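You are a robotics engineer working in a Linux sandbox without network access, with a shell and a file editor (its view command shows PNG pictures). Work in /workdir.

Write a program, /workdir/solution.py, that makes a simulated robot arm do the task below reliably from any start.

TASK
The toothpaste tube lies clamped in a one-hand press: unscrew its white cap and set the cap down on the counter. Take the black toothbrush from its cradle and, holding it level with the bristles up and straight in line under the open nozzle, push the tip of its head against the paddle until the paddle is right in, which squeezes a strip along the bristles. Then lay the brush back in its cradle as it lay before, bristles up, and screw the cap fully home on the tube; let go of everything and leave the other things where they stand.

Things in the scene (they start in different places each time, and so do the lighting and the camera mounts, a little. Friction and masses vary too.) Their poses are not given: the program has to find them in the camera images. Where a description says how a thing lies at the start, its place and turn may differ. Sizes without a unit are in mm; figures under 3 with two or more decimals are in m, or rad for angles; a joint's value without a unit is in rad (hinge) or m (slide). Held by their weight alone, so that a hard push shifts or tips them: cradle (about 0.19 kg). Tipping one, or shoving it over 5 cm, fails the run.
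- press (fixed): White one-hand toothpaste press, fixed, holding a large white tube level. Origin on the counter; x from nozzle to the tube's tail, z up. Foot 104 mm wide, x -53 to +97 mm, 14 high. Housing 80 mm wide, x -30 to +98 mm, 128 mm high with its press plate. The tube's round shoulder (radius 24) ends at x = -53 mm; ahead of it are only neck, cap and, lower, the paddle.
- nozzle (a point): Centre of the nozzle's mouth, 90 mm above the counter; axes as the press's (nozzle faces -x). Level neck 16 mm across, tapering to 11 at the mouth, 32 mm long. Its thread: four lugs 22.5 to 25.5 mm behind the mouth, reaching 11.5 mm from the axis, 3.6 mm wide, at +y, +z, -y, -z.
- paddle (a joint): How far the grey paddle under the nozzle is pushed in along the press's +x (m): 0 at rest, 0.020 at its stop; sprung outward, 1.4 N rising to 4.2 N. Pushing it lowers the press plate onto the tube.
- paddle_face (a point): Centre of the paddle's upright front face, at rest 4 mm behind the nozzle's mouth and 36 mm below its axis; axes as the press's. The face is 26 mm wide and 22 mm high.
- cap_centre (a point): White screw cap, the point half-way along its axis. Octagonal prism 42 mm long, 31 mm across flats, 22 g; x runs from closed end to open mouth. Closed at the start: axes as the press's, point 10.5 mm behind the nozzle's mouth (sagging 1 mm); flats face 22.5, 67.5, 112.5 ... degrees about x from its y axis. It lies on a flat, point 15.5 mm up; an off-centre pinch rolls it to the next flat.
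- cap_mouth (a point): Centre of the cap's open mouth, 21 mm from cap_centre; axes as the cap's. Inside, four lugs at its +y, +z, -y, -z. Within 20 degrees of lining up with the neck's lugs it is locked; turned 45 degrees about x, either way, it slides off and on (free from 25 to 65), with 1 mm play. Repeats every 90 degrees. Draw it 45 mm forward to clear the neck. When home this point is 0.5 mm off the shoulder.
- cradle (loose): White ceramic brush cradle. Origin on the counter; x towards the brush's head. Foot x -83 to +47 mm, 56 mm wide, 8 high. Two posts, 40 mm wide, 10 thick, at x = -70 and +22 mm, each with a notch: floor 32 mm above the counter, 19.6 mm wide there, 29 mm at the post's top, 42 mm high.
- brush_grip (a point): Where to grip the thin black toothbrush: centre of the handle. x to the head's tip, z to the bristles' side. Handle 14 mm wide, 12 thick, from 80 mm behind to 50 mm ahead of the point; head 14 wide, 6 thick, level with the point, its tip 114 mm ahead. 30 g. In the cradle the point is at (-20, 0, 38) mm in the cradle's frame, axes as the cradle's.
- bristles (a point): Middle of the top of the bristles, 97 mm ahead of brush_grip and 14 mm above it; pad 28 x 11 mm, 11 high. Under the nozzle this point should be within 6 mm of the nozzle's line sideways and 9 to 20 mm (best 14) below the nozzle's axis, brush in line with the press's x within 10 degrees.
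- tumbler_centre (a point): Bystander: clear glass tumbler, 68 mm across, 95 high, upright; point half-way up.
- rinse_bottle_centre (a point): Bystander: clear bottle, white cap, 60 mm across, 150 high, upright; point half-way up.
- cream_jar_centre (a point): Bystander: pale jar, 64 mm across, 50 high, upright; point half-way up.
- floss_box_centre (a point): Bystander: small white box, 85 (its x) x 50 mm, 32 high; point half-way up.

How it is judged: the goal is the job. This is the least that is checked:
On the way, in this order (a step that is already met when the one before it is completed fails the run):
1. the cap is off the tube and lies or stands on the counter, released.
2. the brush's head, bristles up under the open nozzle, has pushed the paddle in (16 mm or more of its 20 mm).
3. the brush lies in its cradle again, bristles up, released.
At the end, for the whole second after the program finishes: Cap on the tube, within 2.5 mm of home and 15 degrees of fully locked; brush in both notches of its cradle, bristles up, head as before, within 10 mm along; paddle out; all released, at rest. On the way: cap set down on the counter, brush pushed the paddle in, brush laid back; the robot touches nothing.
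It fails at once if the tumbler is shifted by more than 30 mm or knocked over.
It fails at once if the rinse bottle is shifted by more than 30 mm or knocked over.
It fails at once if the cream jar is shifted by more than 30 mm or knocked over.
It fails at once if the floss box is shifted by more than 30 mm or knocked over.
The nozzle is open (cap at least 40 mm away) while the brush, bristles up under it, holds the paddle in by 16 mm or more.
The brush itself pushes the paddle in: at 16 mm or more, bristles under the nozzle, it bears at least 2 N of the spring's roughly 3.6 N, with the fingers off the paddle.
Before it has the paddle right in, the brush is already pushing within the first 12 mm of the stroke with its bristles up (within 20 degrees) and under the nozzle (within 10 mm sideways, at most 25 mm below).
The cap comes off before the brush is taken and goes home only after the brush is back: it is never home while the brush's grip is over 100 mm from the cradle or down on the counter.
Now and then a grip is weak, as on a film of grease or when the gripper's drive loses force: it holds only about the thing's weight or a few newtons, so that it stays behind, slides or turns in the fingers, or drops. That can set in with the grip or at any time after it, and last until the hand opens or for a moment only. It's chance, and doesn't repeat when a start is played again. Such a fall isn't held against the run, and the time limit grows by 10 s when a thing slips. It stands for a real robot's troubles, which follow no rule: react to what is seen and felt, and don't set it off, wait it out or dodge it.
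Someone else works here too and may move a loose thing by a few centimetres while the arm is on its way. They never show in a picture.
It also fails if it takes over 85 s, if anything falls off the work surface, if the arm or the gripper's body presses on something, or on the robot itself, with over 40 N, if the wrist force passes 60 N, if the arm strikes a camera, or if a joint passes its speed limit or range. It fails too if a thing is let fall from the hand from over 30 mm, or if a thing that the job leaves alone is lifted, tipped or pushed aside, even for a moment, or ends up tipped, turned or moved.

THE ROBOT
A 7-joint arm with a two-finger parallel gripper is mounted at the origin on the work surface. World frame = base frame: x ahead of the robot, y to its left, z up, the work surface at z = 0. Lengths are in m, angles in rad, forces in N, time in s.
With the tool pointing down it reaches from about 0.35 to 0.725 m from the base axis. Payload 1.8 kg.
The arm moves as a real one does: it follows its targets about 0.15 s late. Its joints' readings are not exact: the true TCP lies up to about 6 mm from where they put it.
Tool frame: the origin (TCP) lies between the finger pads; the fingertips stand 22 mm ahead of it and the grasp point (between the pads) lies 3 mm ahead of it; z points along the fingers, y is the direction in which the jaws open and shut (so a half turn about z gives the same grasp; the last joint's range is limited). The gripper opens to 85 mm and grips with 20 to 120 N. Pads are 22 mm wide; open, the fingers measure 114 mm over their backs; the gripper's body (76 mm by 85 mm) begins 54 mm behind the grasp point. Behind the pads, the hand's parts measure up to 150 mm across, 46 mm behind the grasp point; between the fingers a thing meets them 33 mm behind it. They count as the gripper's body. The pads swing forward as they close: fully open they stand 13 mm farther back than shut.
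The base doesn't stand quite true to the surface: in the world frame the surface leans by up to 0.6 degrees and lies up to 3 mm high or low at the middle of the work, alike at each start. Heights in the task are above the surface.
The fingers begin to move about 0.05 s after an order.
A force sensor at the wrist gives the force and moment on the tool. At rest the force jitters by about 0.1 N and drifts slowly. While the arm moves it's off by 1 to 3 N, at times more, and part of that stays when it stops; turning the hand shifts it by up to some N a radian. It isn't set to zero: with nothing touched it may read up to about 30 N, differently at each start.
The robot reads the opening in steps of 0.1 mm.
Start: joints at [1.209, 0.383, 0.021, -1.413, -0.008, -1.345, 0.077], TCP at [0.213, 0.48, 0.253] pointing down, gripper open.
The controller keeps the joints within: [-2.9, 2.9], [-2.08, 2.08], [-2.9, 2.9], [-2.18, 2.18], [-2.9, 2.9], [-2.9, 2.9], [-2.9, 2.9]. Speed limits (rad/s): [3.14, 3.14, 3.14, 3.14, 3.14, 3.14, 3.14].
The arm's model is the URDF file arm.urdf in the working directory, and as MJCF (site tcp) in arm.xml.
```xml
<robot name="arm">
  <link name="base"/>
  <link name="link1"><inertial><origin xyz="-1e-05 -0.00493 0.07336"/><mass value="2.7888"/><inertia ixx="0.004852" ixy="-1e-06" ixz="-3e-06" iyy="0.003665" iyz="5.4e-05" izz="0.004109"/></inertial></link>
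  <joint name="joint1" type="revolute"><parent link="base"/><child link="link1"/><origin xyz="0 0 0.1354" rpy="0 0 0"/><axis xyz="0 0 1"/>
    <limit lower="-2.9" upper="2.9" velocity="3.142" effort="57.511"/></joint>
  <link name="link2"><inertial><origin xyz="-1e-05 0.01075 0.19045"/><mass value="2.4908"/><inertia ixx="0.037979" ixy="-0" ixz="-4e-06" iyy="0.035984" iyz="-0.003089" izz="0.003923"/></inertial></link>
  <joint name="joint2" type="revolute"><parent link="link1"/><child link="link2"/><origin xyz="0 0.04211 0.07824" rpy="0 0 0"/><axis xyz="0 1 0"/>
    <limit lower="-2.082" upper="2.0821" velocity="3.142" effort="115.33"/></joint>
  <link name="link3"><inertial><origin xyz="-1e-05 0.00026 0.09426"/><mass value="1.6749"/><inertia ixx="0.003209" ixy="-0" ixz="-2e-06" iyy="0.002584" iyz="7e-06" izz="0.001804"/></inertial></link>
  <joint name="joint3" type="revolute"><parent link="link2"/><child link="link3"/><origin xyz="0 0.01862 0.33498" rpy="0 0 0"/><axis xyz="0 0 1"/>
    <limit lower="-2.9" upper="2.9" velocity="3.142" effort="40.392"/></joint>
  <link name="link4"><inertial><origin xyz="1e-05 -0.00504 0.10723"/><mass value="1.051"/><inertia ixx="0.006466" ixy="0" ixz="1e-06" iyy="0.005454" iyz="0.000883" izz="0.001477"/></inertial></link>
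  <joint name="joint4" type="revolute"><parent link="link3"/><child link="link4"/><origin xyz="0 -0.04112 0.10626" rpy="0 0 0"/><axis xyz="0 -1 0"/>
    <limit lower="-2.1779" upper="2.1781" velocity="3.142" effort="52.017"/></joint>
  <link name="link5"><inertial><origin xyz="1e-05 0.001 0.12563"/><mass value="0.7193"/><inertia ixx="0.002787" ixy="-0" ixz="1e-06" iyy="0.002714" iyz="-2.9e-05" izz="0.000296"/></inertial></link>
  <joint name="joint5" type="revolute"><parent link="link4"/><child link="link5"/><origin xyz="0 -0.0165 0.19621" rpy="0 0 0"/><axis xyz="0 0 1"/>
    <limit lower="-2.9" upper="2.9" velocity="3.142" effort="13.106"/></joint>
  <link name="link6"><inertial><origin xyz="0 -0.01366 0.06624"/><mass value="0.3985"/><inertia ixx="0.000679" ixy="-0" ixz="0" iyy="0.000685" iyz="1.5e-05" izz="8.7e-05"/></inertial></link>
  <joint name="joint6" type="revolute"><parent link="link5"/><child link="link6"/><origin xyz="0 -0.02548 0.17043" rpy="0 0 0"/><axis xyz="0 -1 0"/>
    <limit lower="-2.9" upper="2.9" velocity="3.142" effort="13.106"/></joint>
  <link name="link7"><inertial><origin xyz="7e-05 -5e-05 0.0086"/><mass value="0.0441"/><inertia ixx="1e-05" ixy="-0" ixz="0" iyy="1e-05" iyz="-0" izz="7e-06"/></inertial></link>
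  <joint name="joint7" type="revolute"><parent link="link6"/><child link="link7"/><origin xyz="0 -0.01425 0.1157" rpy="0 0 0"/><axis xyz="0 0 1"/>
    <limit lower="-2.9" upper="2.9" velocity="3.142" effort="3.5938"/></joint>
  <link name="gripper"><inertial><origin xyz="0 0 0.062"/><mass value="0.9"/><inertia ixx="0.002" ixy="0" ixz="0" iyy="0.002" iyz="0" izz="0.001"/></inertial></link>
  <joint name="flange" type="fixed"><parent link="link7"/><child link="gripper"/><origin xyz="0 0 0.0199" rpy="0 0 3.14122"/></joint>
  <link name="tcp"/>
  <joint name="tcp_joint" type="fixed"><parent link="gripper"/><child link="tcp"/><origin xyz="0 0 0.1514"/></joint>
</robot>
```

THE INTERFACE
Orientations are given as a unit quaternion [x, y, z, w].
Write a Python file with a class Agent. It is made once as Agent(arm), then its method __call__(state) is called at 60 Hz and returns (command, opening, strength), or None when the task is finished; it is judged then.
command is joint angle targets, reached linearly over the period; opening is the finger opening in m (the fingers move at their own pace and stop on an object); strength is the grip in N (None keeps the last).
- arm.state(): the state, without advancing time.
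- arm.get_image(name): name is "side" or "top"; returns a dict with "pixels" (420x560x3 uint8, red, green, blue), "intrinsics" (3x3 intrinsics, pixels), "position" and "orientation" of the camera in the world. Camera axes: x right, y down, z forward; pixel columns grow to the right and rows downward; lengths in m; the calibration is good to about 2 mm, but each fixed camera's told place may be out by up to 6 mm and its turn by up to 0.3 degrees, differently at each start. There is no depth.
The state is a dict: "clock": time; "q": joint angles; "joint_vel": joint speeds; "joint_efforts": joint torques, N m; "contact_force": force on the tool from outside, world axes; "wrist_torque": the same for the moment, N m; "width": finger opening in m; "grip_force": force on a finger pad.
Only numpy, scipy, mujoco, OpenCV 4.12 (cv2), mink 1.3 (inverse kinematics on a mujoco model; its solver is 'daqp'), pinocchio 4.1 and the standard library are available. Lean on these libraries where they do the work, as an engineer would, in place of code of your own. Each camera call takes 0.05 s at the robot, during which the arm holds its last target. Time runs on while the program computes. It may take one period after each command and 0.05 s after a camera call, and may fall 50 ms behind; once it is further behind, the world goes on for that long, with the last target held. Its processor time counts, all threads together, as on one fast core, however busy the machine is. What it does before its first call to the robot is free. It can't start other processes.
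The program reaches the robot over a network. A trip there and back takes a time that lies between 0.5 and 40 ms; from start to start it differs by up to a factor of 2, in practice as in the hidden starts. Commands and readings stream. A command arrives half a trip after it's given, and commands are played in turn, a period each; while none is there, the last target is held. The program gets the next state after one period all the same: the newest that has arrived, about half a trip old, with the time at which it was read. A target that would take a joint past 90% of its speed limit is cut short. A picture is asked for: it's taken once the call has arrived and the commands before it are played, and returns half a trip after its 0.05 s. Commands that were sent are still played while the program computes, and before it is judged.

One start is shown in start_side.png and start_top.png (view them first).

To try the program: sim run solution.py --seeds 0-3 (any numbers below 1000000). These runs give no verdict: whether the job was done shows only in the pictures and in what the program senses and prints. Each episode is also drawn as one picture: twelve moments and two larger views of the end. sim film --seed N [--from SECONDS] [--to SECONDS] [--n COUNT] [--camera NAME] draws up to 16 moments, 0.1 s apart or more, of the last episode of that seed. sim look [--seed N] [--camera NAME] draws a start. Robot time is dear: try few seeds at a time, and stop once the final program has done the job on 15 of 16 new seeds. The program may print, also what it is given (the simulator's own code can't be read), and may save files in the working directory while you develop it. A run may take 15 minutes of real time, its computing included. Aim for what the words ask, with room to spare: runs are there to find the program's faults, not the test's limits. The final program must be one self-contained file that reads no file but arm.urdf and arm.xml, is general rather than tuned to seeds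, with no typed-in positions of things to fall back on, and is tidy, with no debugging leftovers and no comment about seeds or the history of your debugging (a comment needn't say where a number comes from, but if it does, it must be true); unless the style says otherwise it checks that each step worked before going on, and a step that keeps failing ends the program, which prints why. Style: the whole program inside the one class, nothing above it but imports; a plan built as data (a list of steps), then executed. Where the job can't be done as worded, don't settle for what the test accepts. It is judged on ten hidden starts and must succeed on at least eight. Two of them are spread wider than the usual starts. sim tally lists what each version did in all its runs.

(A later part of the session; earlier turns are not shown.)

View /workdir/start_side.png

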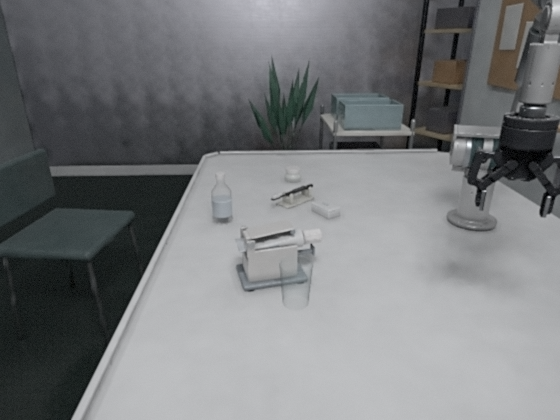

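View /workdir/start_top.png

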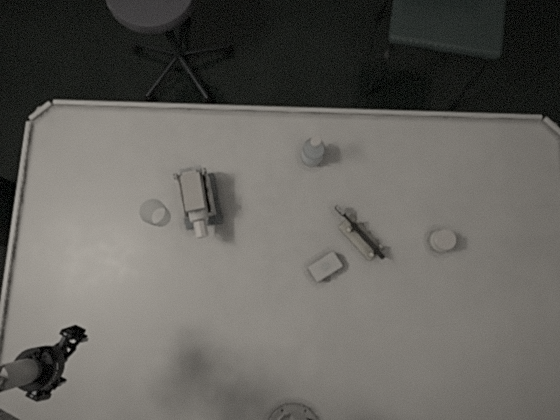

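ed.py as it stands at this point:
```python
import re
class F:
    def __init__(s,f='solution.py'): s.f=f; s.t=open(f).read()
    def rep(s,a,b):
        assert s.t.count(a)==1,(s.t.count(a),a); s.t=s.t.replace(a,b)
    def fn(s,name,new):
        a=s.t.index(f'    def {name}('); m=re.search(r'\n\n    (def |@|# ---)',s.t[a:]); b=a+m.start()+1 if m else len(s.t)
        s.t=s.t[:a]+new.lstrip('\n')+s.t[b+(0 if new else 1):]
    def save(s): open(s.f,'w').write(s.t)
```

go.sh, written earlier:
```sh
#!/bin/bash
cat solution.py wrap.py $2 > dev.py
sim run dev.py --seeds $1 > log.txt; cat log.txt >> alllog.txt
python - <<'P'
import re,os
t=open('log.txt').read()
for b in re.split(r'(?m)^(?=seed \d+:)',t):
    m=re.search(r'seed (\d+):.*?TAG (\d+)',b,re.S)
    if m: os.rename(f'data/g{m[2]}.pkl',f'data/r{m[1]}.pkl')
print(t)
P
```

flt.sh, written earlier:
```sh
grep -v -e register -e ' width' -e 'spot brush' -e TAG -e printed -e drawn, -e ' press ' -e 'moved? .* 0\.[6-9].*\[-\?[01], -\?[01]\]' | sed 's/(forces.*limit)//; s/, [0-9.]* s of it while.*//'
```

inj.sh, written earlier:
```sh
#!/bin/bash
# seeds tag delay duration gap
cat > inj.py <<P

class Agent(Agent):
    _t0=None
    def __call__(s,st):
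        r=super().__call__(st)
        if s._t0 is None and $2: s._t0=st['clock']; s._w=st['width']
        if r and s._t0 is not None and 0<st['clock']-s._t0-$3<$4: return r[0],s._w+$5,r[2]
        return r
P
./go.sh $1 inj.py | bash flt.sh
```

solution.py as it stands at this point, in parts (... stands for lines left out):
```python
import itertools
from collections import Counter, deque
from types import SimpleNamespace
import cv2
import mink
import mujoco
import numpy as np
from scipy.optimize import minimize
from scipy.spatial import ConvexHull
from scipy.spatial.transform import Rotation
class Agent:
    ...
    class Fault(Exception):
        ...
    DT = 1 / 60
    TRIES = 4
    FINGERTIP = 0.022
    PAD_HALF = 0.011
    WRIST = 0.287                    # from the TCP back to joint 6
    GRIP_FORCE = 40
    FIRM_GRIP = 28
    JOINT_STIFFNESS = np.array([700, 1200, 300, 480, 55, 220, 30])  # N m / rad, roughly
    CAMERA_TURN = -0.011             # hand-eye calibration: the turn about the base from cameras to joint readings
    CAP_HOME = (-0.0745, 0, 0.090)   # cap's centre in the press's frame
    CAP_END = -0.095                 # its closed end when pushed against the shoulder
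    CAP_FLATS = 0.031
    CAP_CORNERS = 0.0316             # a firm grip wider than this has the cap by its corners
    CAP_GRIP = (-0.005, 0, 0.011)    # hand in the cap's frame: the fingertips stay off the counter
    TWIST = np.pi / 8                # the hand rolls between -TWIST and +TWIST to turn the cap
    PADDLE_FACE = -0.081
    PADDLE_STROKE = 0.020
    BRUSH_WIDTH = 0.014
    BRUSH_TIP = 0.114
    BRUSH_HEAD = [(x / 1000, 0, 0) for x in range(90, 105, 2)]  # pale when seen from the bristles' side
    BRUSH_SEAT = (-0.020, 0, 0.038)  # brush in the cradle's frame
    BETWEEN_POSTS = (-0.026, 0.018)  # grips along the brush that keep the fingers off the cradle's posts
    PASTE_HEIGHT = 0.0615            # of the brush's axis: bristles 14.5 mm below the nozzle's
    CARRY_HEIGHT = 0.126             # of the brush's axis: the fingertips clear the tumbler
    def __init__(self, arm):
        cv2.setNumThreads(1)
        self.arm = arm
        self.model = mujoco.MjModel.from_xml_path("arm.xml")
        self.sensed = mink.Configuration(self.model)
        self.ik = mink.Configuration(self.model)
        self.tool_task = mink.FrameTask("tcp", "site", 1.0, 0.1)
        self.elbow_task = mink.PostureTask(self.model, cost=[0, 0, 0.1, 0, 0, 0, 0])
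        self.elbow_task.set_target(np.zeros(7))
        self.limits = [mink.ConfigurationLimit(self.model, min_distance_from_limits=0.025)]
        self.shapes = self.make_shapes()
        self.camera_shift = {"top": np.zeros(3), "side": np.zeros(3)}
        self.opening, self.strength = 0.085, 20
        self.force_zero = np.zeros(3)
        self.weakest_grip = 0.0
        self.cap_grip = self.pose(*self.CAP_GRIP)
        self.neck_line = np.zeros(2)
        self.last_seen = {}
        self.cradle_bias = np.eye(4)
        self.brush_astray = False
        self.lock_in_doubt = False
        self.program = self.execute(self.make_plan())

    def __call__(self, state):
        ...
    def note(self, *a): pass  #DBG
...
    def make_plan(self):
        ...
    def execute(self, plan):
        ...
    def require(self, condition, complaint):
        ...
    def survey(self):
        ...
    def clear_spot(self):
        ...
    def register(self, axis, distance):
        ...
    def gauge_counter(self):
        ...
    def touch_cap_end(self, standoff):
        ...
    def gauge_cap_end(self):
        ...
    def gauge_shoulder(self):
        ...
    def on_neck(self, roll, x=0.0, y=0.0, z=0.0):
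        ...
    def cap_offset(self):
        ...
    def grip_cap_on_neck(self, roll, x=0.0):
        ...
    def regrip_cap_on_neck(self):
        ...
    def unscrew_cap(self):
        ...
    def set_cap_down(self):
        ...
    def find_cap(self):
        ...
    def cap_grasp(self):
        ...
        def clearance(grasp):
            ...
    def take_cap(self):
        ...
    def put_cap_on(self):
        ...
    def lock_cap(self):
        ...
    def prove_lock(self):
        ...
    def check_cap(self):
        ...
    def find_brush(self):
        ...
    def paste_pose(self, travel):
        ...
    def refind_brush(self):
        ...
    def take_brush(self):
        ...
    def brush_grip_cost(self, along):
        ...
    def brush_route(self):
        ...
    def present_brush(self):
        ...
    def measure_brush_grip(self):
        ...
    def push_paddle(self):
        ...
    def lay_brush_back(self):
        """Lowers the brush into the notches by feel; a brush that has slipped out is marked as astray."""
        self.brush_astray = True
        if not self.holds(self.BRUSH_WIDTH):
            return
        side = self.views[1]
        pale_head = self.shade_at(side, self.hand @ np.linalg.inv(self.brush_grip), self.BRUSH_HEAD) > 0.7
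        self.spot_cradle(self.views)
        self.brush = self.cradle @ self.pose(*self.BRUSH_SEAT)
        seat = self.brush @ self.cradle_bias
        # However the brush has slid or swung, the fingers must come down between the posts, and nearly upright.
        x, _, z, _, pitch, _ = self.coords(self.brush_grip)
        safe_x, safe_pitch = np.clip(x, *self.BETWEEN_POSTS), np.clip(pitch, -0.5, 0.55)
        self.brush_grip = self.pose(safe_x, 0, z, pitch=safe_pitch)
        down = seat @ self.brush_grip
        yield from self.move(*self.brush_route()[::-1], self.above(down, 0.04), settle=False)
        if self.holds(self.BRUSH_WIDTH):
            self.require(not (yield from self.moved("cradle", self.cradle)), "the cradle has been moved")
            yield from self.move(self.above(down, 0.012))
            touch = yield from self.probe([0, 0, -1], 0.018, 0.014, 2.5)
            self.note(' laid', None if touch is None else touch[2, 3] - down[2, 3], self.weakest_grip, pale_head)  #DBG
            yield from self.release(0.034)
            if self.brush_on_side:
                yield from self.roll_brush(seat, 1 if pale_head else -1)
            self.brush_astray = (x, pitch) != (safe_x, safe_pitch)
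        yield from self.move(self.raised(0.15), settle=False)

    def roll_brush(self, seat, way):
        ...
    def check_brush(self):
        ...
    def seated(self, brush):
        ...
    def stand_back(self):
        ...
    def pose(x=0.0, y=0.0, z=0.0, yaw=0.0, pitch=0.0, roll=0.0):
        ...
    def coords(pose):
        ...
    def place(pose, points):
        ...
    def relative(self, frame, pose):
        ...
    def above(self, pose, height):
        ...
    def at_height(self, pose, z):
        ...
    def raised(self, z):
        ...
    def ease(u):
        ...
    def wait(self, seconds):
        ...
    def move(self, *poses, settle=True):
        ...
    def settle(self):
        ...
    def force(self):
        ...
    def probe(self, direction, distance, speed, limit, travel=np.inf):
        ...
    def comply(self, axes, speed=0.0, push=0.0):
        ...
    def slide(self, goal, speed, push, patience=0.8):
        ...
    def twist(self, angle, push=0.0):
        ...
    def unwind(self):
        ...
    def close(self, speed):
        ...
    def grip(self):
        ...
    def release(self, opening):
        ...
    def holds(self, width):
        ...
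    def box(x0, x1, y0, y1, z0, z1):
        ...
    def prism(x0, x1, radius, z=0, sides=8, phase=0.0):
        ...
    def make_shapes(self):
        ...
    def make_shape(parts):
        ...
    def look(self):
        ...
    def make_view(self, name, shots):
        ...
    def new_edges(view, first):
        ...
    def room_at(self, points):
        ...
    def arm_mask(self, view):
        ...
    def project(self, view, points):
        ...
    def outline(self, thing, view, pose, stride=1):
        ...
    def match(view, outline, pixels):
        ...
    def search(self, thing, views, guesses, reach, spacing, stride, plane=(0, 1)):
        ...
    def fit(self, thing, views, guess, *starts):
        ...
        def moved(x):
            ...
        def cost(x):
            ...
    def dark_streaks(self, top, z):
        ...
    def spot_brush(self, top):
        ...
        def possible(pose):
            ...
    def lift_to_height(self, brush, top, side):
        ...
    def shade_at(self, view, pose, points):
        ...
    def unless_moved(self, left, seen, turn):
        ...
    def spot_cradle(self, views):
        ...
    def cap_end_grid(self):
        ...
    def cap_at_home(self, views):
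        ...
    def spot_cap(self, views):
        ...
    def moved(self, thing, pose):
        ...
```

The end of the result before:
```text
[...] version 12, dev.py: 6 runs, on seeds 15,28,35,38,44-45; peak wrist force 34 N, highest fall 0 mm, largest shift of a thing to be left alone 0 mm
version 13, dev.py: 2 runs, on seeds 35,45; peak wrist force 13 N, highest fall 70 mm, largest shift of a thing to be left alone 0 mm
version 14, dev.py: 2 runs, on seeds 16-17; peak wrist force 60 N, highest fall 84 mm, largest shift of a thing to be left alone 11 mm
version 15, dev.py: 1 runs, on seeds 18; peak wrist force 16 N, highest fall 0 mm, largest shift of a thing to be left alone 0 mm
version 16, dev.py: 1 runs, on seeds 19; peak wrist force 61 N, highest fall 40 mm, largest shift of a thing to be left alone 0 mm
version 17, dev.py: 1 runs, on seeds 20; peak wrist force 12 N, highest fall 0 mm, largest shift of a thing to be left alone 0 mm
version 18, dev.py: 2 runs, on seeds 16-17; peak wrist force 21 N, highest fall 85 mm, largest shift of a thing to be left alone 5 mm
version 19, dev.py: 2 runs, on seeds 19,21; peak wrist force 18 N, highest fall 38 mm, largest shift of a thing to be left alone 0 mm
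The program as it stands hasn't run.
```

```bash
cd /workdir; sed -n 520,1000p solution.py
```

```text
        first, last = (seat @ self.pose(roll=roll * way) @ self.pose(z=0.012) for roll in (-0.55, 0.62))
        yield from self.move(first)
        yield from self.grip()
        self.note(' roll', self.state["width"])  #DBG
        yield from self.move(self.above(first, 0.008), self.above(last, 0.008), self.above(last, 0.003))
        yield from self.release(0.034)
        yield from self.move(seat @ self.pose(z=0.03), settle=False)

    def check_brush(self):
        self.require(not self.brush_astray, "the brush fell on its way back")
        views = yield from self.look()
        seen = self.spot_brush(views[0])
        if not self.seated(seen):
            self.spot_cradle(views)
        self.brush_astray = not self.seated(seen)
        self.require(not self.brush_astray, "the brush is not seated in its cradle")
        self.require(self.shade_at(views[0], seen @ self.pose(z=0.007), self.BRUSH_HEAD) > 0.6,
                     "the brush's bristles are not up")

    def seated(self, brush):
        x, y, _, yaw = self.relative(self.cradle @ self.pose(*self.BRUSH_SEAT), brush)[:4]
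        self.note(' brush error', x, y, yaw)  #DBG
        return abs(x) < 0.007 and abs(y) < 0.007 and abs(yaw) < 0.08

    def stand_back(self):
        """Returns to the start pose: out of the cameras' way, and casting the shadows of the first pictures."""
        yield from self.move(self.raised(0.19), self.start, settle=False)
        yield from self.wait(0.1)

    # ------------------------------------------------------------------ poses

    @staticmethod
    def pose(x=0.0, y=0.0, z=0.0, yaw=0.0, pitch=0.0, roll=0.0):
        pose = np.eye(4)
        pose[:3, :3] = Rotation.from_euler("ZYX", [yaw, pitch, roll]).as_matrix()
        pose[:3, 3] = x, y, z
        return pose

    @staticmethod
    def coords(pose):
        return np.r_[pose[:3, 3], Rotation.from_matrix(pose[:3, :3]).as_euler("ZYX")]

    @staticmethod
    def place(pose, points):
        return np.asarray(points) @ pose[:3, :3].T + pose[:3, 3]

    def relative(self, frame, pose):
        return self.coords(np.linalg.inv(frame) @ pose)

    def above(self, pose, height):
        return self.pose(z=height) @ pose

    def at_height(self, pose, z):
        return self.above(pose, z - pose[2, 3])

    def raised(self, z):
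        return self.at_height(self.target, max(z, self.target[2, 3]))

    # ------------------------------------------------------------------ motion

    @staticmethod
    def ease(u):
        u = np.clip(u, 0, 1)
        return u ** 3 * (10 - 15 * u + 6 * u * u)

    def wait(self, seconds):
        for _ in range(round(seconds / self.DT)):
            yield

    def move(self, *poses, settle=True):
        """Moves through the poses on arcs about the base, rounding the corners."""
        points = np.array([self.coords(pose) for pose in (self.target, *poses)])
        lengths = np.linalg.norm(np.diff(points[:, :3], axis=0), axis=1)
        points[:, :2] = np.c_[np.hypot(points[:, 0], points[:, 1]), np.arctan2(points[:, 1], points[:, 0])]
        legs = np.diff(points, axis=0)
        wrist_turns = abs(np.c_[legs[:, 3] - legs[:, 1], legs[:, 4:]]).max(axis=1)
        lasts = np.maximum(0.15 + 1.8 * np.sqrt(np.maximum(lengths, 0.3 * wrist_turns)), 0.9 * wrist_turns)
        starts = np.r_[0, np.cumsum(lasts[:-1] - 0.55 * np.minimum(lasts[:-1], lasts[1:]))]
        for t in np.arange(0, starts[-1] + lasts[-1], self.DT) + self.DT:
            radius, bearing, *rest = points[0] + self.ease((t - starts) / lasts) @ legs
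            self.target = self.pose(radius * np.cos(bearing), radius * np.sin(bearing), *rest)
            yield
        if settle:
            yield from self.settle()

    def settle(self):
        """Waits for the arm to catch up with its target, and zeroes the force reading."""
        yield from self.wait(0.17)
        readings, calm = [], 0
        while calm < 6 and len(readings) < 36:
            readings.append(self.state["contact_force"])
            calm = calm + 1 if np.linalg.norm(self.hand[:3, 3] - self.target[:3, 3]) < 0.001 else 0
            yield
        self.force_zero = np.mean(readings[-6:], axis=0)

    def force(self):
        return self.state["contact_force"] - self.force_zero

    def probe(self, direction, distance, speed, limit, travel=np.inf):
        """Advances until resisted; returns the hand's pose then, or None if nothing was felt."""
        direction, start, felt = np.array(direction, float), self.hand[:3, 3], 0
        steps = round(distance / speed / self.DT)
        for i in range(steps + 12):
            felt = felt + 1 if -self.force() @ direction > limit else 0
            if felt == 2:
                self.target[:3, 3] -= direction * min(i * self.DT, 0.17) * speed
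                return self.hand
            if (self.hand[:3, 3] - start) @ direction > travel:
                break
            if i < steps:
                self.target[:3, 3] += direction * speed * self.DT
            yield
        return None

    def comply(self, axes, speed=0.0, push=0.0):
        """One period of giving way to the force along the given axes of the press, keeping the hand in line.

        With a speed, the hand also runs along the press's x, and presses with the force `push` once resisted.
        """
        turn = np.kron(np.eye(2), self.press[:3, :3].T @ self.hand[:3, :3] * [1, -1, -1])
        jacobian = turn @ self.sensed.get_frame_jacobian("tcp", "site")
        admittance = 3 * jacobian / self.JOINT_STIFFNESS @ jacobian[:3].T
        force = self.force() @ self.press[:3, :3]
        velocity = admittance @ ((force - force.clip(-0.5, 0.5)) * axes)
        velocity[:3] *= axes
        if speed:
            load = -force[0] * np.sign(speed)
            free = np.clip((push - load) / 2, 0, 1)
            velocity[0] += speed * free
            velocity += np.clip(load - 1, 0, 1) * admittance[:, 0] * np.sign(speed) * (push - load)
        target = self.coords(self.target)
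        target[:3] += self.press[:3, :3] @ velocity[:3].clip(-0.04, 0.04) * self.DT
        target[3:5] += (velocity[[5, 4]] - 2 * self.relative(self.press, self.hand)[3:5]) * self.DT
        self.target = self.pose(*target)

    def slide(self, goal, speed, push, patience=0.8):
        """Slides the cap along the neck until it reaches the goal or is held up; returns its path."""
        path, loaded, count = [self.cap_offset()], 0, round(patience / self.DT)
        way = np.sign(goal - path[0][0])
        while way * (goal - path[-1][0]) > 0 and len(path) < 270:
            loaded = loaded + 1 if -way * self.force() @ self.press[:3, 0] > 0.6 * push else 0
            if loaded > count and way * (path[-1][0] - path[-count][0]) < 0.0007:
                break
            self.comply([0, 1, 1], way * speed, push)
            yield
            path.append(self.cap_offset())
        return np.array(path)

    def twist(self, angle, push=0.0):
        """Rolls the hand about the cap's axis, pressing the cap home if asked to."""
        grip = self.pose(*self.CAP_GRIP)
        for step in np.diff(self.ease(np.arange(0, 1.8, self.DT) / 1.35)) * angle:
            self.target = self.target @ np.linalg.inv(grip) @ self.pose(roll=step) @ grip
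            self.comply([0, 1, 1], 0.012 if push and self.cap_offset()[0] < 0.007 else 0, push)
            yield

    def unwind(self):
        """Takes the strain out of the arm, so that the hand does not spring away when it lets go."""
        relaxed = self.coords(self.hand)
        relaxed[5] = self.coords(self.target)[5]
        yield from self.move(self.pose(*relaxed), settle=False)
        yield from self.wait(0.2)

    def close(self, speed):
        self.opening, self.strength = self.state["width"], 20
        while self.opening > max(0, self.state["width"] - 0.011):
            self.opening = max(0, self.opening - speed * self.DT)
            yield

    def grip(self):
        """Closes gently, then firmly; a grip that comes out weak is let go and taken again."""
        for _ in range(3):
            yield from self.close(0.05)
            self.opening, self.strength = 0, self.GRIP_FORCE
            yield from self.wait(0.25)
            if self.state["grip_force"] > self.FIRM_GRIP or self.state["width"] < 0.005:
                break
            self.note(' WEAK at grip')  #DBG
            yield from self.release(self.state["width"] + 0.015)
        self.weakest_grip = self.state["grip_force"]

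    def release(self, opening):
        if self.state["width"] < opening - 0.002:
            for self.opening in np.linspace(self.state["width"] - 0.002, opening, 20):
                yield
            yield from self.wait(0.12)
        self.opening = opening

    def holds(self, width):
        return abs(self.state["width"] - width) < 0.004

    # ------------------------------------------------------------------ vision

    @staticmethod
    def box(x0, x1, y0, y1, z0, z1):
        return list(itertools.product((x0, x1), (y0, y1), (z0, z1)))

    @staticmethod
    def prism(x0, x1, radius, z=0, sides=8, phase=0.0):
        angles = phase + np.arange(sides) * 2 * np.pi / sides
        return [(x, radius * np.cos(a), z + radius * np.sin(a)) for x in (x0, x1) for a in angles]

    def make_shapes(self):
        box, prism = self.box, self.prism
        pale, white, grey, black = -0.03, 0, 0.05, 0.2
        plate = [(x, y, z - d) for x, z in ((-26.5, 128.5), (79.5, 117)) for y in (-24, 24) for d in (0, 4)]
        things = {
            "press": [(box(-53, 97, -52, 52, 4, 14), 1, grey), (plate, 1, white),
                      (box(-30, 80, 33.5, 40, 14.5, 89.5), 1, white),
                      (box(-30, 80, -40, -33.5, 14.5, 89.5), 1, white),
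                      (box(-29, 80, -33.5, 33.5, 14, 66), 0, white),
                      (prism(-30, -29, 24, 90, 16) + box(98, 99, -33, 33, 89, 91), 0, white),
                      (prism(-53, -30, 24, 90, 16), 0.5, white), (prism(-95.5, -53.5, 16.8, 89), 1, white),
                      (box(-81, -78, -13, 13, 43, 65), 1, grey)],
            "cap": [(prism(-21, 21, 16.8, phase=np.pi / 8), 1, white)],
            # From above, the lying cap shows paler than the shade around it, and a little smaller than it is.
            "cap top": [(prism(-20, 20, 15, phase=np.pi / 8), 1, pale)],
            "brush": [(box(-80, 50, -7, 7, -6, 6), 1, black), (box(50, 82, -3.5, 3.5, -3, 3), 1, black),
                      (box(82, 114, -7, 7, -3, 3), 1, black), (box(83, 111, -5.5, 5.5, 3, 14), 0, white)],
            # From above, the cradle's foot shows as a thin dark line, and its posts as pale bars.
            "cradle": [(box(-81.5, 45.5, -26.5, 26.5, 5, 5.5), 1, pale), (box(-86.5, 50.5, -31.5, 31.5, 3, 3.5), 1, -pale),
                       (box(-75, -65, -17, 17, 32, 36), 0.5, pale), (box(17, 27, -17, 17, 32, 36), 0.5, pale)],
        }
        return {name: self.make_shape(parts) for name, parts in things.items()}

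    @staticmethod
    def make_shape(parts):
        rows, solids = [], []
        for corners, weight, darkness in parts:
            hull = ConvexHull(np.array(corners) / 1000)
            solids.append(np.unique(hull.equations.round(7), axis=0))
            for (face, k), other in np.ndenumerate(hull.neighbors):
                n1, n2 = hull.equations[[face, other], :3]
                if weight and face < other and n1 @ n2 < 0.999:
                    a, b = hull.points[np.delete(hull.simplices[face], k)]
                    count = max(1, round(np.linalg.norm(b - a) / 0.003))
                    step = (b - a) / count
                    rows += [np.r_[a + step * (i + 0.5), step, n1, n2, weight, darkness] for i in range(count)]
        return np.array(rows), solids

    def look(self):
        """The top and the side view, each averaged over two pictures."""
        views = [self.make_view(name, [self.arm.get_image(name) for _ in range(2)]) for name in ("top", "side")]
        yield
        return views

    def make_view(self, name, shots):
        """A camera's projection, and its picture's shade and slope relative to the local light, arm blanked out."""
        turn, intrinsics = Rotation.from_euler("z", self.CAMERA_TURN), shots[0]["intrinsics"]
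        eye = turn.as_matrix() @ shots[0]["position"] + self.camera_shift[name]
        axes = (turn * Rotation.from_quat(shots[0]["orientation"])).as_matrix()
        view = SimpleNamespace(eye=eye, focus=intrinsics[0, 0], matrix=intrinsics @ np.c_[axes.T, -axes.T @ eye])
        grey = np.mean([cv2.cvtColor(np.float32(shot["pixels"]), cv2.COLOR_RGB2GRAY) for shot in shots], axis=0)
        grey = cv2.GaussianBlur(grey, (0, 0), 0.6)
        light = cv2.blur(np.float32(cv2.medianBlur(np.uint8(grey), 41)), (15, 15)) + 5
        view.shade = grey / light
        view.slope = np.dstack([cv2.Scharr(grey, -1, 1, 0), cv2.Scharr(grey, -1, 0, 1)]) / (32 * light[..., None])
        view.hidden = self.arm_mask(view)
        view.shade[view.hidden], view.slope[view.hidden] = 1, 0
        return view

    @staticmethod
    def new_edges(view, first):
        """The view without the edges that the first one had too."""
        changed = np.linalg.norm(view.slope - first.slope, axis=2) > 0.7 * np.linalg.norm(view.slope, axis=2)
        return SimpleNamespace(eye=view.eye, matrix=view.matrix, slope=view.slope * changed[..., None])

    def room_at(self, points):
        """How far each point on the counter is from anything seen in the first top view."""
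        top = self.first_views[0]
        bare = np.linalg.norm(cv2.GaussianBlur(top.slope, (0, 0), 1.0), axis=2) < 0.018
        room = cv2.distanceTransform(np.uint8(bare & ~top.hidden), cv2.DIST_L2, 5)
        pixels = self.project(top, points - self.camera_shift["top"])
        return cv2.remap(room, pixels[None], None, cv2.INTER_LINEAR)[0] * top.eye[2] / top.focus

    def arm_mask(self, view):
        mask, half = np.zeros(view.shade.shape, np.uint8), self.state["width"] * 500
        for part in (self.box(-16, 16, -half - 14, half + 14, -25, 0) + self.box(-24, 24, -68, 68, 45, 80),
                     self.box(-44, 44, -46, 46, 55, 160)):
            corners = self.project(view, self.place(self.hand, np.array(part) / 1000))
            cv2.fillConvexPoly(mask, cv2.convexHull(np.int32(corners.round())), 1)
        joints = self.sensed.data.xpos[1:]
        for point in np.linspace(joints[:-1], joints[1:], 10).reshape(-1, 3):
            depth = self.place(view.matrix, point)[2]
            cv2.circle(mask, np.int32(self.project(view, point)).tolist(), int(0.055 * view.focus / depth), 1, -1)
        return mask > 0

    def project(self, view, points):
        rays = self.place(view.matrix, points)
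        return np.float32(rays[..., :2] / rays[..., 2:])

    def outline(self, thing, view, pose, stride=1):
        rows, solids = self.shapes[thing]
        point, step, n1, n2, rest = np.hsplit(rows[::stride], [3, 6, 9, 12])
        weight, darkness = rest.T
        ray = self.place(np.linalg.inv(pose), view.eye) - point
        front1, front2 = (n1 * ray).sum(1) > 0, (n2 * ray).sum(1) > 0
        rim = front1 ^ front2
        keep = np.flatnonzero(rim | front1 & ((n1 * n2).sum(1) < 0.8) & (darkness == 0))
        outside = point + 2e-4 * (n1 + n2)
        for planes in solids:
            rate = ray[keep] @ planes[:, :3].T + 1e-12
            cut = -(outside[keep] @ planes[:, :3].T + planes[:, 3]) / rate
            keep = keep[np.where(rate < 0, cut, 0).max(1).clip(0) >= np.where(rate > 0, cut, 1).min(1)]
        here, along, out = self.project(view, self.place(pose, np.array([point, point + step, outside])[:, keep]))
        length = np.linalg.norm(along - here, axis=1) + 1e-9
        normal = (along - here)[:, ::-1] * [1, -1] / length[:, None]
        normal[(normal * (out - here)).sum(1) < 0] *= -1
        weight = weight[keep] * length * np.where(rim[keep], 1, 0.4)
        return SimpleNamespace(points=point[keep], pixels=here, normal=np.float32(normal),
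                               weight=np.float32(weight / weight.sum()), darkness=np.float32(darkness[keep]))

    @staticmethod
    def match(view, outline, pixels):
        slope = cv2.remap(view.slope, pixels.reshape(-1, len(outline.weight), 2), None, cv2.INTER_LINEAR)
        nx, ny = outline.normal.T
        across = slope[..., 0] * nx + slope[..., 1] * ny
        along = slope[..., 0] * ny - slope[..., 1] * nx
        strength = np.where(outline.darkness == 0, abs(across), across * np.sign(outline.darkness))
        return strength / (np.maximum(abs(outline.darkness), 0.03) + abs(across) + abs(along)) @ outline.weight

    def search(self, thing, views, guesses, reach, spacing, stride, plane=(0, 1)):
        """Slides each guess over a grid along two of its own axes; returns its best (score, pose), best first."""
        steps = np.arange(-reach, reach + 1e-6, spacing)
        grid = np.stack(np.meshgrid(steps, steps), -1).reshape(-1, 2)
        hits = []
        for guess in guesses:
            offsets, scores = grid @ guess[:3, plane].T, 0
            for view in views:
                outline = self.outline(thing, view, guess, stride)
                shifts = self.project(view, guess[:3, 3] + offsets) - self.project(view, guess[:3, 3])
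                scores += self.match(view, outline, shifts[:, None] + outline.pixels) / len(views)
            hits.append((scores.max(), self.pose(*offsets[scores.argmax()]) @ guess))
        return sorted(hits, key=lambda hit: -hit[0])

    def fit(self, thing, views, guess, *starts):
        """Best (score, pose) near the guess. `starts` lists, for x, y, z, yaw and pitch in the guess's frame,
        the offsets to start from, or None for a coordinate that is fixed."""
        free = [i for i, offsets in enumerate(starts) if offsets is not None]
        units = np.array([0.003, 0.003, 0.003, 0.03, 0.03])[free]
        outlines = [self.outline(thing, view, guess) for view in views]

        def moved(x):
            return guess @ self.pose(*(x * units @ np.eye(6)[free]))

        def cost(x):
            pose = moved(x)
            return -np.mean([self.match(view, outline, self.project(view, self.place(pose, outline.points)))
                             for view, outline in zip(views, outlines)])

        simplex = np.eye(len(free) + 1)[:, 1:]
        best = min((minimize(cost, start / units, method="Nelder-Mead",
                             options={"initial_simplex": start / units + simplex, "xatol": 0.03, "fatol": 1e-3})
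                    for start in itertools.product(*(starts[i] for i in free))), key=lambda result: result.fun)
        return -best.fun, moved(best.x)

    def dark_streaks(self, top, z):
        """Level poses at height z along the top view's dark blobs."""
        for darkness in (0.55, 0.72):
            _, labels, stats, _ = cv2.connectedComponentsWithStats(np.uint8(top.shade < darkness))
            for label in np.flatnonzero((stats[:, cv2.CC_STAT_AREA] > 50) & (stats[:, cv2.CC_STAT_AREA] < 1200)):
                rows, columns = np.nonzero(labels == label)
                rays = np.c_[columns, rows, np.ones(len(rows))] @ np.linalg.inv(top.matrix[:, :3]).T
                points = top.eye + rays * (z - top.eye[2]) / rays[:, 2:]
                dx, dy = np.linalg.eigh(np.cov(points.T[:2]))[1][:, 1]
                yield self.pose(*points.mean(axis=0), np.arctan2(dy, dx))

    def spot_brush(self, top):
        """The brush's pose, taking it to lie level at the cradle's height."""
        def possible(pose):
            x, y = self.relative(self.press, pose)[:2]
            return pose[0, 3] > 0.15 and np.hypot(*pose[:2, 3]) < 0.77 and not (-0.06 < x < 0.13 and abs(y) < 0.075)

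        guesses = [streak @ self.pose(yaw=yaw)
                   for streak in filter(possible, self.dark_streaks(top, self.press[2, 3] + self.BRUSH_SEAT[2]))
                   for yaw in np.arange(-0.15, 0.16, 0.05)]
        roughs = [pose for _, pose in self.search("brush", [top], guesses, 0.045, 0.003, stride=2) if possible(pose)]
        self.require(roughs, "the brush is not to be seen")
        # The head is at the thin end.
        flanks = [(x, y, 0) for x in np.arange(0.054, 0.079, 0.004) for y in (-0.005, 0.005)]
        hits = []
        for rough, turn in itertools.product(roughs[:2], (0, np.pi)):
            score, pose = self.fit("brush", [top], rough @ self.pose(yaw=turn), [-0.02, 0, 0.02], [0], None, [0])
            neck, tail = self.shade_at(top, pose, flanks), self.shade_at(top, pose, np.negative(flanks))
            hits.append((score + 0.3 * (neck - tail), pose))
        score, pose = max(hits, key=lambda hit: hit[0])
        self.note(' spot brush', [h[0] for h in hits], pose)  #DBG
        self.require(score > 0.2, "the brush is not to be seen")
        return pose

    def lift_to_height(self, brush, top, side):
        """Corrects a fallen brush's pose by the side view: each end lies somewhere on its ray from the top."""
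        rays = self.place(brush, [[-0.08, 0, 0], [0.08, 0, 0]]) - top.eye
        hits = []
        for heights in itertools.product(self.press[2, 3] + np.arange(0, 0.06, 0.003), repeat=2):
            tail, neck = top.eye + rays * ((heights - top.eye[2]) / rays[:, 2])[:, None]
            dx, dy, dz = neck - tail
            pose = self.pose(*(tail + neck) / 2, np.arctan2(dy, dx), -np.arctan2(dz, np.hypot(dx, dy)))
            outline = self.outline("brush", side, pose, 2)
            hits.append((self.match(side, outline, outline.pixels)[0] - 0.3 * pose[2, 3], pose))
        pose = max(hits, key=lambda hit: hit[0])[1]
        self.note(' height', pose)  #DBG
        if pose[2, 3] - self.press[2, 3] < 0.015:
            centre = top.eye + rays.mean(axis=0) * (self.press[2, 3] + 0.006 - top.eye[2]) / rays[0, 2]
            return self.pose(*centre, self.coords(brush)[3])
        return pose

    def shade_at(self, view, pose, points):
        return cv2.remap(view.shade, self.project(view, self.place(pose, [points])), None, cv2.INTER_LINEAR).mean()

    def unless_moved(self, left, seen, turn):
        """Where the hand left a thing is known better than a camera can tell, unless it has clearly moved."""
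        x, y, _, yaw = self.relative(left, seen)[:4]
        return seen if np.hypot(x, y) > 0.008 or abs(yaw) > turn else left

    def spot_cradle(self, views):
        """Notes the empty cradle's pose."""
        top, self.last_seen["cradle"] = views
        guesses = [self.cradle @ self.pose(yaw=yaw) for yaw in np.arange(-0.6, 0.61, 0.05)]
        _, rough = self.search("cradle", [top], guesses, 0.06, 0.003, stride=2)[0]
        score, seen = self.fit("cradle", [top], rough, [0], [0], None, [0])
        unmoved, _ = self.fit("cradle", [top], self.cradle, None, [0])
        self.note(' spot cradle', unmoved, score, np.linalg.inv(self.cradle) @ seen)  #DBG
        if score > max(0.22, unmoved + 0.03):
            self.cradle = self.unless_moved(self.cradle, seen, 0.04)

    def cap_end_grid(self):
        """Points in the press's frame: rows along the tube's axis, 1 mm apart, through the closed cap's end."""
        across = [(y, 0.089 + z) for y in (-0.008, 0, 0.008) for z in (-0.008, 0, 0.008)]
        return [[(self.CAP_END + x / 1000, y, z) for x in range(-20, 16)] for y, z in across]

    def cap_at_home(self, views):
        """Compares the pictures across the cap's end with the first ones, for shifts of -12 to +7 mm."""
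        before, now = (np.vstack([cv2.remap(view.slope, pixels, None, cv2.INTER_LINEAR)
                                  for view, pixels in zip(pair, self.cap_end_pixels)])
                       for pair in (self.first_views, views))
        likeness = cv2.matchTemplate(now, before[:, 12:29], cv2.TM_CCORR_NORMED)[0]
        self.note(' final', likeness.max(), likeness.argmax() - 12)  #DBG
        return likeness.max() > 0.5 and abs(likeness.argmax() - 12) <= 2

    def spot_cap(self, views):
        """Whether the cap is seen on the counter, near its spot or farther off; notes its pose."""
        self.last_seen["cap"] = views[1]
        top, side = map(self.new_edges, views, self.first_views)
        between = (self.park[:3, 3] + self.place(self.press, [-0.12, 0, 0])) / 2 + [0, 0, self.CAP_FLATS / 2]
        yaws = self.coords(self.press)[3] + np.radians(np.arange(-84, 90, 12))
        for centre, offsets, enough in ((self.cap[:3, 3], [0], 0.65), (between, [-0.12, 0, 0.12], 0.58)):
            guesses = [self.pose(*(centre + [x, y, 0]), yaw) for x in offsets for y in offsets for yaw in yaws]
            hits = []
            for _, rough in self.search("cap top", [top], guesses, 0.06, 0.003, stride=2)[:4 * len(offsets)]:
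                score, pose = self.fit("cap top", [top], rough, [0], [-0.002, 0.002], None, [0])
                hits.append((score + self.search("cap", [side], [pose], 0.008, 0.002, stride=1)[0][0], score, pose))
            score, from_top, seen = max(hits, key=lambda hit: hit[0] + hit[1])
            self.note(' spot cap', (score, from_top), np.linalg.inv(self.cap) @ seen, np.linalg.inv(self.press) @ seen)  #DBG
            if score > enough or from_top > 0.42:
                self.cap = self.unless_moved(self.cap, seen, 0.25)
                return True
        return False

    def moved(self, thing, pose):
        """Whether the thing, now under the hand, has shifted in the side view since it was last found."""
        before = self.last_seen[thing]
        _, now = yield from self.look()
        pixels = np.int32(self.outline(thing, before, pose).pixels.round())
        mask = cv2.dilate(cv2.fillConvexPoly(np.zeros_like(now.shade), cv2.convexHull(pixels), 1), np.ones((5, 5)))
        mask *= ~(before.hidden | now.hidden)
        if mask.sum() < 40:
            self.note(' blind', thing)  #DBG
            return False
        (x, y, w, h), reach = cv2.boundingRect(np.uint8(mask)), 30
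        patch = np.s_[y:y + h, x:x + w]
        around = np.pad(now.slope, [(reach, reach)] * 2 + [(0, 0)])[y:y + h + 2 * reach, x:x + w + 2 * reach]
        template = before.slope[patch] * mask[patch][..., None]
        energy = cv2.matchTemplate((around ** 2).sum(axis=2), mask[patch], cv2.TM_CCORR) + (template ** 2).sum()
        likeness = 2 * cv2.matchTemplate(around, template, cv2.TM_CCORR) / energy
        in_place = likeness[reach - 1:reach + 2, reach - 1:reach + 2].max()
        self.note(' moved?', thing, in_place, likeness.max(), np.array(np.unravel_index(likeness.argmax(), likeness.shape)) - reach)  #DBG
        return in_place < 0.2 or in_place < likeness.max() - 0.05
```

```bash
cd /workdir; cat > e.py <<'P'
from ed import F
f=F()
f.rep("        self.brush_astray = False\n        self.lock","        self.brush_astray = False\n        self.brush_on_side = False\n        self.lock")
f.rep("""            touch = yield from self.probe([0, 0, -1], 0.018, 0.014, 2.5)
            self.note(' laid', None if touch is None else touch[2, 3] - down[2, 3], self""","""            yield from self.probe([0, 0, -1], 0.018, 0.014, 2.5)
            self.note(' laid', self.hand[2, 3] - down[2, 3], self""")
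f.rep("""            "cradle": [(box(-81.5, 45.5, -26.5, 26.5, 5, 5.5), 1, pale), (box(-86.5, 50.5, -31.5, 31.5, 3, 3.5), 1, -pale),
""","""            "cradle": [(box(-81.5, 45.5, -26.5, 26.5, 5, 5.5), 1, pale),
                       (box(-86.5, 50.5, -31.5, 31.5, 3, 3.5), 1, -pale),
""")
f.rep("    def make_shapes(self):\n",'''    def make_shapes(self):
        """Each thing as convex parts: corners in mm, the weight of the part's edges, and how much darker than
        its surroundings it shows (0 if it may show either way)."""
''')
f.rep("    def make_shape(parts):\n",'''    def make_shape(parts):
        """Points along the parts' edges, and the parts' bounding planes."""
''')
f.rep("    def outline(self, thing, view, pose, stride=1):\n",'''    def outline(self, thing, view, pose, stride=1):
        """The thing's edge points that the camera can see, with their pixels and outward normals."""
''')
f.rep("    def match(view, outline, pixels):\n",'''    def match(view, outline, pixels):
        """How well the picture's edges agree with the outline, for each placing of its pixels; at most 1."""
''')
f.rep("from_top > 0.42","from_top > 0.45")
f.rep("        def moved(x):\n            return guess","        def nudged(x):\n            return guess")
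f.rep("            pose = moved(x)\n","            pose = nudged(x)\n")
f.rep("return -best.fun, moved(best.x)","return -best.fun, nudged(best.x)")
f.save()
P
python e.py; awk 'length>120 && !/#DBG/' solution.py; ./go.sh 22,23 | bash flt.sh
```

```text
seed 22: ran (58.57 s
  peaks : {'wrist_N': 10.7, 'joint_speed': 0.61}
    15.3  gripped 0.0308 40.9306 [-0.09, -0.51, -0.81]
    19.1  drawn [-52.15, 0.19, -0.74] 40.4003 0.0308
    22.3  deeper -0.0004 [1.8, -0.43] 40.4003
    23.7  brush [542.5, 207.3, 38.6, 29.9, 0.0, 0.0]
    27.8  gripped 0.0130 43.3898 0.0020
    30.9  in hand 0.2829 [-3.4, 0.0, 2.6, 0.0, 0.4, -0.0] 43.1472
    34.0  pushed [19.71, -2.34, -0.4, 6.48, 8.43, -1.69] [-9.41, 0.35, 1.94] 43.1168
    36.0  in hand 0.2810 [0.8, -0.0, 0.0, 0.0, -0.3, 0.0] 43.1142
    36.0  spot cradle 0.3617 0.3664 [0.8, 0.3, 0.0, 0.3, 0.0, 0.0]
    40.3  laid 0.0001 43.1142 False
    41.7  spot cap (0.8187 0.5348) [0.2, 3.6, 0.0, 4.6, 0.0, 0.0] [-239.8, -126.4, 15.5, 4.6, 0.0, 0.0]
    44.0  brush error -0.0004 -0.0010 0.0011
    44.0  brush error -0.0004 -0.0010 0.0011
    46.2  gripped 0.0301 43.3171
    50.4  on [-11.85, 1.13, -0.54] 0.0301 42.9957
    51.7  home [-0.4, 0.59, -0.79] [-5.96, 0.05, 1.6]
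    53.5  turned [-0.49, -1.3, 0.41] 0.0301 42.9274
    54.0  locked [-0.47, -1.39, 0.78] [-3.11, 0.47, -1.49] 0.0301 -22.3594
    57.3  final 0.9187 0
    Done: brush pasted and back in its cradle, cap locked.
seed 23: ran (57.59 s
  peaks : {'wrist_N': 10.23, 'joint_speed': 0.55}
    14.2  gripped 0.0300 44.7286 [-0.05, 0.14, -0.77]
    18.0  drawn [-52.01, -2.47, -5.12] 44.3973 0.0300
    21.1  deeper 0.0007 [-1.24, -1.73] 44.3973
    22.6  brush [587.2, -92.0, 42.1, -26.7, 0.0, 0.0]
    27.0  gripped 0.0129 43.7096 0.0020
    30.1  in hand 0.3294 [1.6, -0.0, 0.5, -0.0, 0.6, -0.0] 43.4005
    33.4  pushed [19.31, 1.71, -0.85, -4.67, 11.63, 3.74] [-8.02, -0.73, 1.26] 43.4005
    35.4  in hand 0.3310 [-0.0, -0.0, 0.1, 0.0, 0.2, 0.0] 43.3204
    35.4  spot cradle 0.3321 0.3476 [1.7, -0.2, 0.0, -0.4, 0.0, 0.0]
    39.7  laid 0.0003 43.3204 False
    41.2  spot cap (1.0170 0.5074) [-0.6, 2.6, 0.0, -1.7, 0.0, 0.0] [-300.6, 62.6, 15.5, -1.7, 0.0, 0.0]
    43.5  brush error 0.0001 -0.0017 -0.0022
    43.5  brush error 0.0001 -0.0017 -0.0022
    45.8  gripped 0.0301 43.0117
    49.8  on [-11.96, -0.96, -1.5] 0.0301 42.7115
    51.0  home [-0.28, -0.67, -1.54] [-6.25, -0.95, 3.72]
    52.8  turned [-0.25, -0.56, 1.38] 0.0301 42.2856
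    53.3  locked [-0.34, -0.39, 1.42] [-2.26, 0.38, 0.31] 0.0301 -22.2986
    56.3  final 0.9648 0
    Done: brush pasted and back in its cradle, cap locked.
2 run
```

```bash
cd /workdir; cat > fake.py <<'P'

class Agent(Agent):
    _done=set()
    def moved(s,thing,pose):
        if thing not in s._done:
            s._done.add(thing)
            import copy
            b=copy.copy(s.last_seen[thing])
            d=s.project(b,pose[:3,3]+{'brush':[.02,0,0],'cradle':[0,.02,0],'cap':[-.012,.012,0]}[thing])-s.project(b,pose[:3,3])
            b.slope=cv2.warpAffine(b.slope,np.float32([[1,0,d[0]],[0,1,d[1]]]),(560,420))
            s.last_seen[thing]=b; print('fake',thing,d)
        return (yield from super().moved(thing,pose))
P
./go.sh 24 fake.py | bash flt.sh;  bash inj.sh 19,21 "s._step=='unscrew_cap' and s.cap_offset()[0]<-.02" 0 .9 .004
```

```text
seed 24: ran (73.58 s
  peaks : {'wrist_N': 13.79, 'joint_speed': 0.65}
    15.1  gripped 0.0301 45.5000 [-0.14, -0.39, -0.89]
    18.9  drawn [-52.11, 1.49, -0.28] 44.6657 0.0301
    22.1  deeper -0.0006 [1.83, -0.14] 44.6657
    23.6  brush [548.4, 123.2, 38.8, -38.6, 0.0, 0.0]
    fake brush [-7.5940247   0.26559448]
    25.9  moved? brush 0.5253 0.9462 [0, 8]
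    take_brush: the brush has been moved; trying again.
    28.1  brush [548.3, 123.2, 38.8, -38.6, 0.0, 0.0]
    32.1  gripped 0.0130 43.5015 0.0020
    35.2  in hand 0.3017 [0.2, 0.0, 3.8, -0.0, 0.1, 0.0] 43.1611
    38.0  pushed [22.02, -0.22, -0.23, -1.68, 7.52, 0.93] [-8.6, 1.04, 1.32] 43.0494
    40.1  in hand 0.2970 [-1.2, 0.0, -0.1, -0.0, 0.1, -0.0] 42.9876
    40.1  spot cradle 0.3964 0.4014 [-0.7, 0.8, 0.0, -0.0, 0.0, 0.0]
    fake cradle [0.58950806 3.4259033 ]
    42.8  moved? cradle -0.0164 0.5845 [-3, 0]
    lay_brush_back: the cradle has been moved; trying again.
    45.8  in hand 0.3097 [0.6, -0.0, -0.1, -0.0, -0.0, 0.0] 42.9876
    45.8  spot cradle 0.4001 0.4039 [-0.6, 0.8, 0.0, 0.0, 0.0, 0.0]
    50.3  laid -0.0000 42.9876 False
    51.8  spot cap (1.1286 0.5914) [0.9, -1.1, 0.0, 0.3, 0.0, 0.0] [-209.1, -131.1, 15.5, 0.3, 0.0, 0.0]
    54.0  brush error 0.0008 -0.0012 -0.0013
    54.0  brush error 0.0008 -0.0012 -0.0013
    fake cap [4.1431885 1.0474396]
    54.5  moved? cap 0.5873 0.9540 [-1, -4]
    take_cap: the cap has been moved; trying again.
    56.9  spot cap (1.1166 0.6001) [1.5, -1.1, 0.0, 1.6, 0.0, 0.0] [-208.5, -131.1, 15.5, 1.6, 0.0, 0.0]
    61.4  gripped 0.0301 43.0546
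    65.5  on [-11.75, 1.6, -0.15] 0.0301 42.5985
    66.8  home [-0.84, 1.1, -0.47] [-7.3, 1.64, 1.71]
    68.6  turned [-0.93, -0.74, -0.39] 0.0301 42.4618
    69.0  locked [-0.92, -0.87, -0.38] [-3.79, 0.97, -1.08] 0.0301 -22.4290
    72.3  final 0.8631 1
    Done: brush pasted and back in its cradle, cap locked.
1 run

seed 19: ran (74.71 s
  peaks : {'wrist_N': 47.49, 'joint_speed': 1.05}
    14.8  gripped 0.0301 45.4820 [-0.07, -0.02, -0.84]
    18.6  drawn [-52.02, -2.33, -1.4] 0.0000 0.0120
    21.2  spot cap (0.1519 0.0744) [34.2, 82.2, 0.0, -63.6, 0.0, 0.0] [-145.8, 12.2, 15.5, -63.6, 0.0, 0.0]
    21.2  spot cap (0.8008 0.5798) [73.2, 129.4, 0.0, 33.0, 0.0, 0.0] [-106.8, 59.4, 15.5, 33.0, 0.0, 0.0]
    22.1  spot cap (0.2088 0.0663) [63.4, 62.2, 0.0, -1.7, 0.0, 0.0] [-116.6, -7.8, 15.5, -1.7, 0.0, 0.0]
    22.1  spot cap (0.7915 0.5625) [73.4, 129.5, 0.0, 32.5, 0.0, 0.0] [-106.6, 59.5, 15.5, 32.5, 0.0, 0.0]
    22.7  brush [519.2, 294.9, 39.3, 3.0, 0.0, 0.0]
    26.4  gripped 0.0130 43.3517 0.0020
    29.2  in hand 0.3162 [-0.7, -0.0, 2.4, -0.0, 0.1, -0.0] 43.1581
    32.2  pushed [20.35, 0.54, -0.78, -3.75, 7.38, 2.0] [-8.34, -0.71, 2.06] 43.1505
    34.1  in hand 0.3105 [-1.5, 0.0, 0.1, 0.0, 0.1, 0.0] 43.0313
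    34.1  spot cradle 0.3515 0.3516 [-0.1, -0.4, 0.0, -0.1, 0.0, 0.0]
    38.2  laid 0.0002 43.0313 False
    39.7  spot cap (0.7960 0.5785) [-0.4, -0.3, 0.0, 0.3, 0.0, 0.0] [-106.8, 59.1, 15.5, 32.7, 0.0, 0.0]
    41.7  brush error 0.0020 0.0010 -0.0057
    41.7  brush error 0.0020 0.0010 -0.0057
    44.7  gripped -0.0000 19.1003
    take_cap: the fingers did not close on the cap's flats; trying again.
    48.0  spot cap (0.9950 0.5908) [3.1, -24.9, 0.0, -27.8, 0.0, 0.0] [-90.6, 40.2, 15.5, 4.6, 0.0, 0.0]
    53.4  gripped 0.0420 39.4618
    take_cap: the fingers did not close on the cap's flats; trying again.
    56.8  spot cap (0.9639 0.5684) [2.1, 0.5, 0.0, 2.9, 0.0, 0.0] [-88.5, 40.8, 15.5, 7.6, 0.0, 0.0]
    62.2  gripped 0.0416 39.3861
    take_cap: the fingers did not close on the cap's flats; trying again.
    65.5  spot cap (1.0061 0.6184) [2.6, 0.1, 0.0, -0.7, 0.0, 0.0] [-88.0, 40.5, 15.5, 3.9, 0.0, 0.0]
    70.1  gripped 0.0302 43.9865
    Giving up: take_cap failed 4 times; the cap had to be fetched from under the nozzle first.
seed 21: ran (74.64 s
  peaks : {'wrist_N': 8.73, 'joint_speed': 0.96}
    14.3  gripped 0.0300 46.0987 [-0.34, 0.27, -1.0]
    18.0  drawn [-52.35, 1.9, -3.05] 0.0000 0.0157
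    20.4  spot cap (0.3153 0.1846) [42.4, -36.8, 0.0, 90.2, 0.0, 0.0] [-147.6, 23.2, 15.5, 90.2, 0.0, 0.0]
    20.4  spot cap (0.8337 0.3269) [101.0, -31.1, 0.0, 13.7, 0.0, 0.0] [-89.0, 28.9, 15.5, 13.7, 0.0, 0.0]
    21.3  spot cap (0.3552 0.1566) [58.9, -11.0, 0.0, 33.8, 0.0, 0.0] [-131.1, 49.0, 15.5, 33.8, 0.0, 0.0]
    21.3  spot cap (0.8538 0.3384) [101.4, -30.7, 0.0, 13.9, 0.0, 0.0] [-88.6, 29.3, 15.5, 13.9, 0.0, 0.0]
    21.9  brush [521.7, -58.4, 41.3, -36.3, 0.0, 0.0]
    26.3  gripped 0.0129 43.6553 0.0020
    29.1  in hand 0.2929 [2.5, 0.0, 1.0, 0.0, 2.0, 0.0] 43.4207
    32.1  pushed [21.81, 1.53, -0.91, -6.77, 9.6, 3.66] [-8.55, -0.39, 1.9] 43.4207
    34.3  in hand 0.3113 [-1.1, 0.0, -1.1, -0.0, 0.7, 0.0] 43.4207
    34.3  spot cradle 0.3713 0.3715 [-0.1, 1.0, 0.0, -0.0, 0.0, 0.0]
    38.3  laid 0.0005 43.4207 False
    39.8  spot cap (0.8451 0.3274) [-0.9, -0.0, 0.0, -1.0, 0.0, 0.0] [-89.4, 29.1, 15.5, 12.9, 0.0, 0.0]
    41.7  brush error 0.0015 -0.0008 0.0030
    41.7  brush error 0.0015 -0.0008 0.0030
    45.0  gripped 0.0403 40.0620
    take_cap: the fingers did not close on the cap's flats; trying again.
    48.1  spot cap (0.8604 0.3458) [0.0, 0.7, 0.0, -8.2, 0.0, 0.0] [-88.7, 30.0, 15.5, 5.7, 0.0, 0.0]
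    53.0  gripped 0.0336 37.2656
    take_cap: the cap had to be fetched from under the nozzle first; trying again.
    58.6  spot cap (0.6732 0.3344) [-21.4, 5.6, 0.0, 7.2, 0.0, 0.0] [-211.4, 65.6, 15.5, 7.2, 0.0, 0.0]
    62.8  gripped 0.0301 42.9844
    66.7  on [-11.95, -0.03, -1.7] 0.0301 42.6754
    68.0  home [0.26, -0.14, -1.85] [-6.49, -0.23, 3.89]
    69.8  turned [0.41, -1.22, 0.25] 0.0301 42.4211
    70.3  locked [0.38, -1.1, 0.28] [-2.86, -0.43, 0.84] 0.0301 -22.3316
    73.3  final 0.9837 0
    Done: brush pasted and back in its cradle, cap locked.
2 run
```

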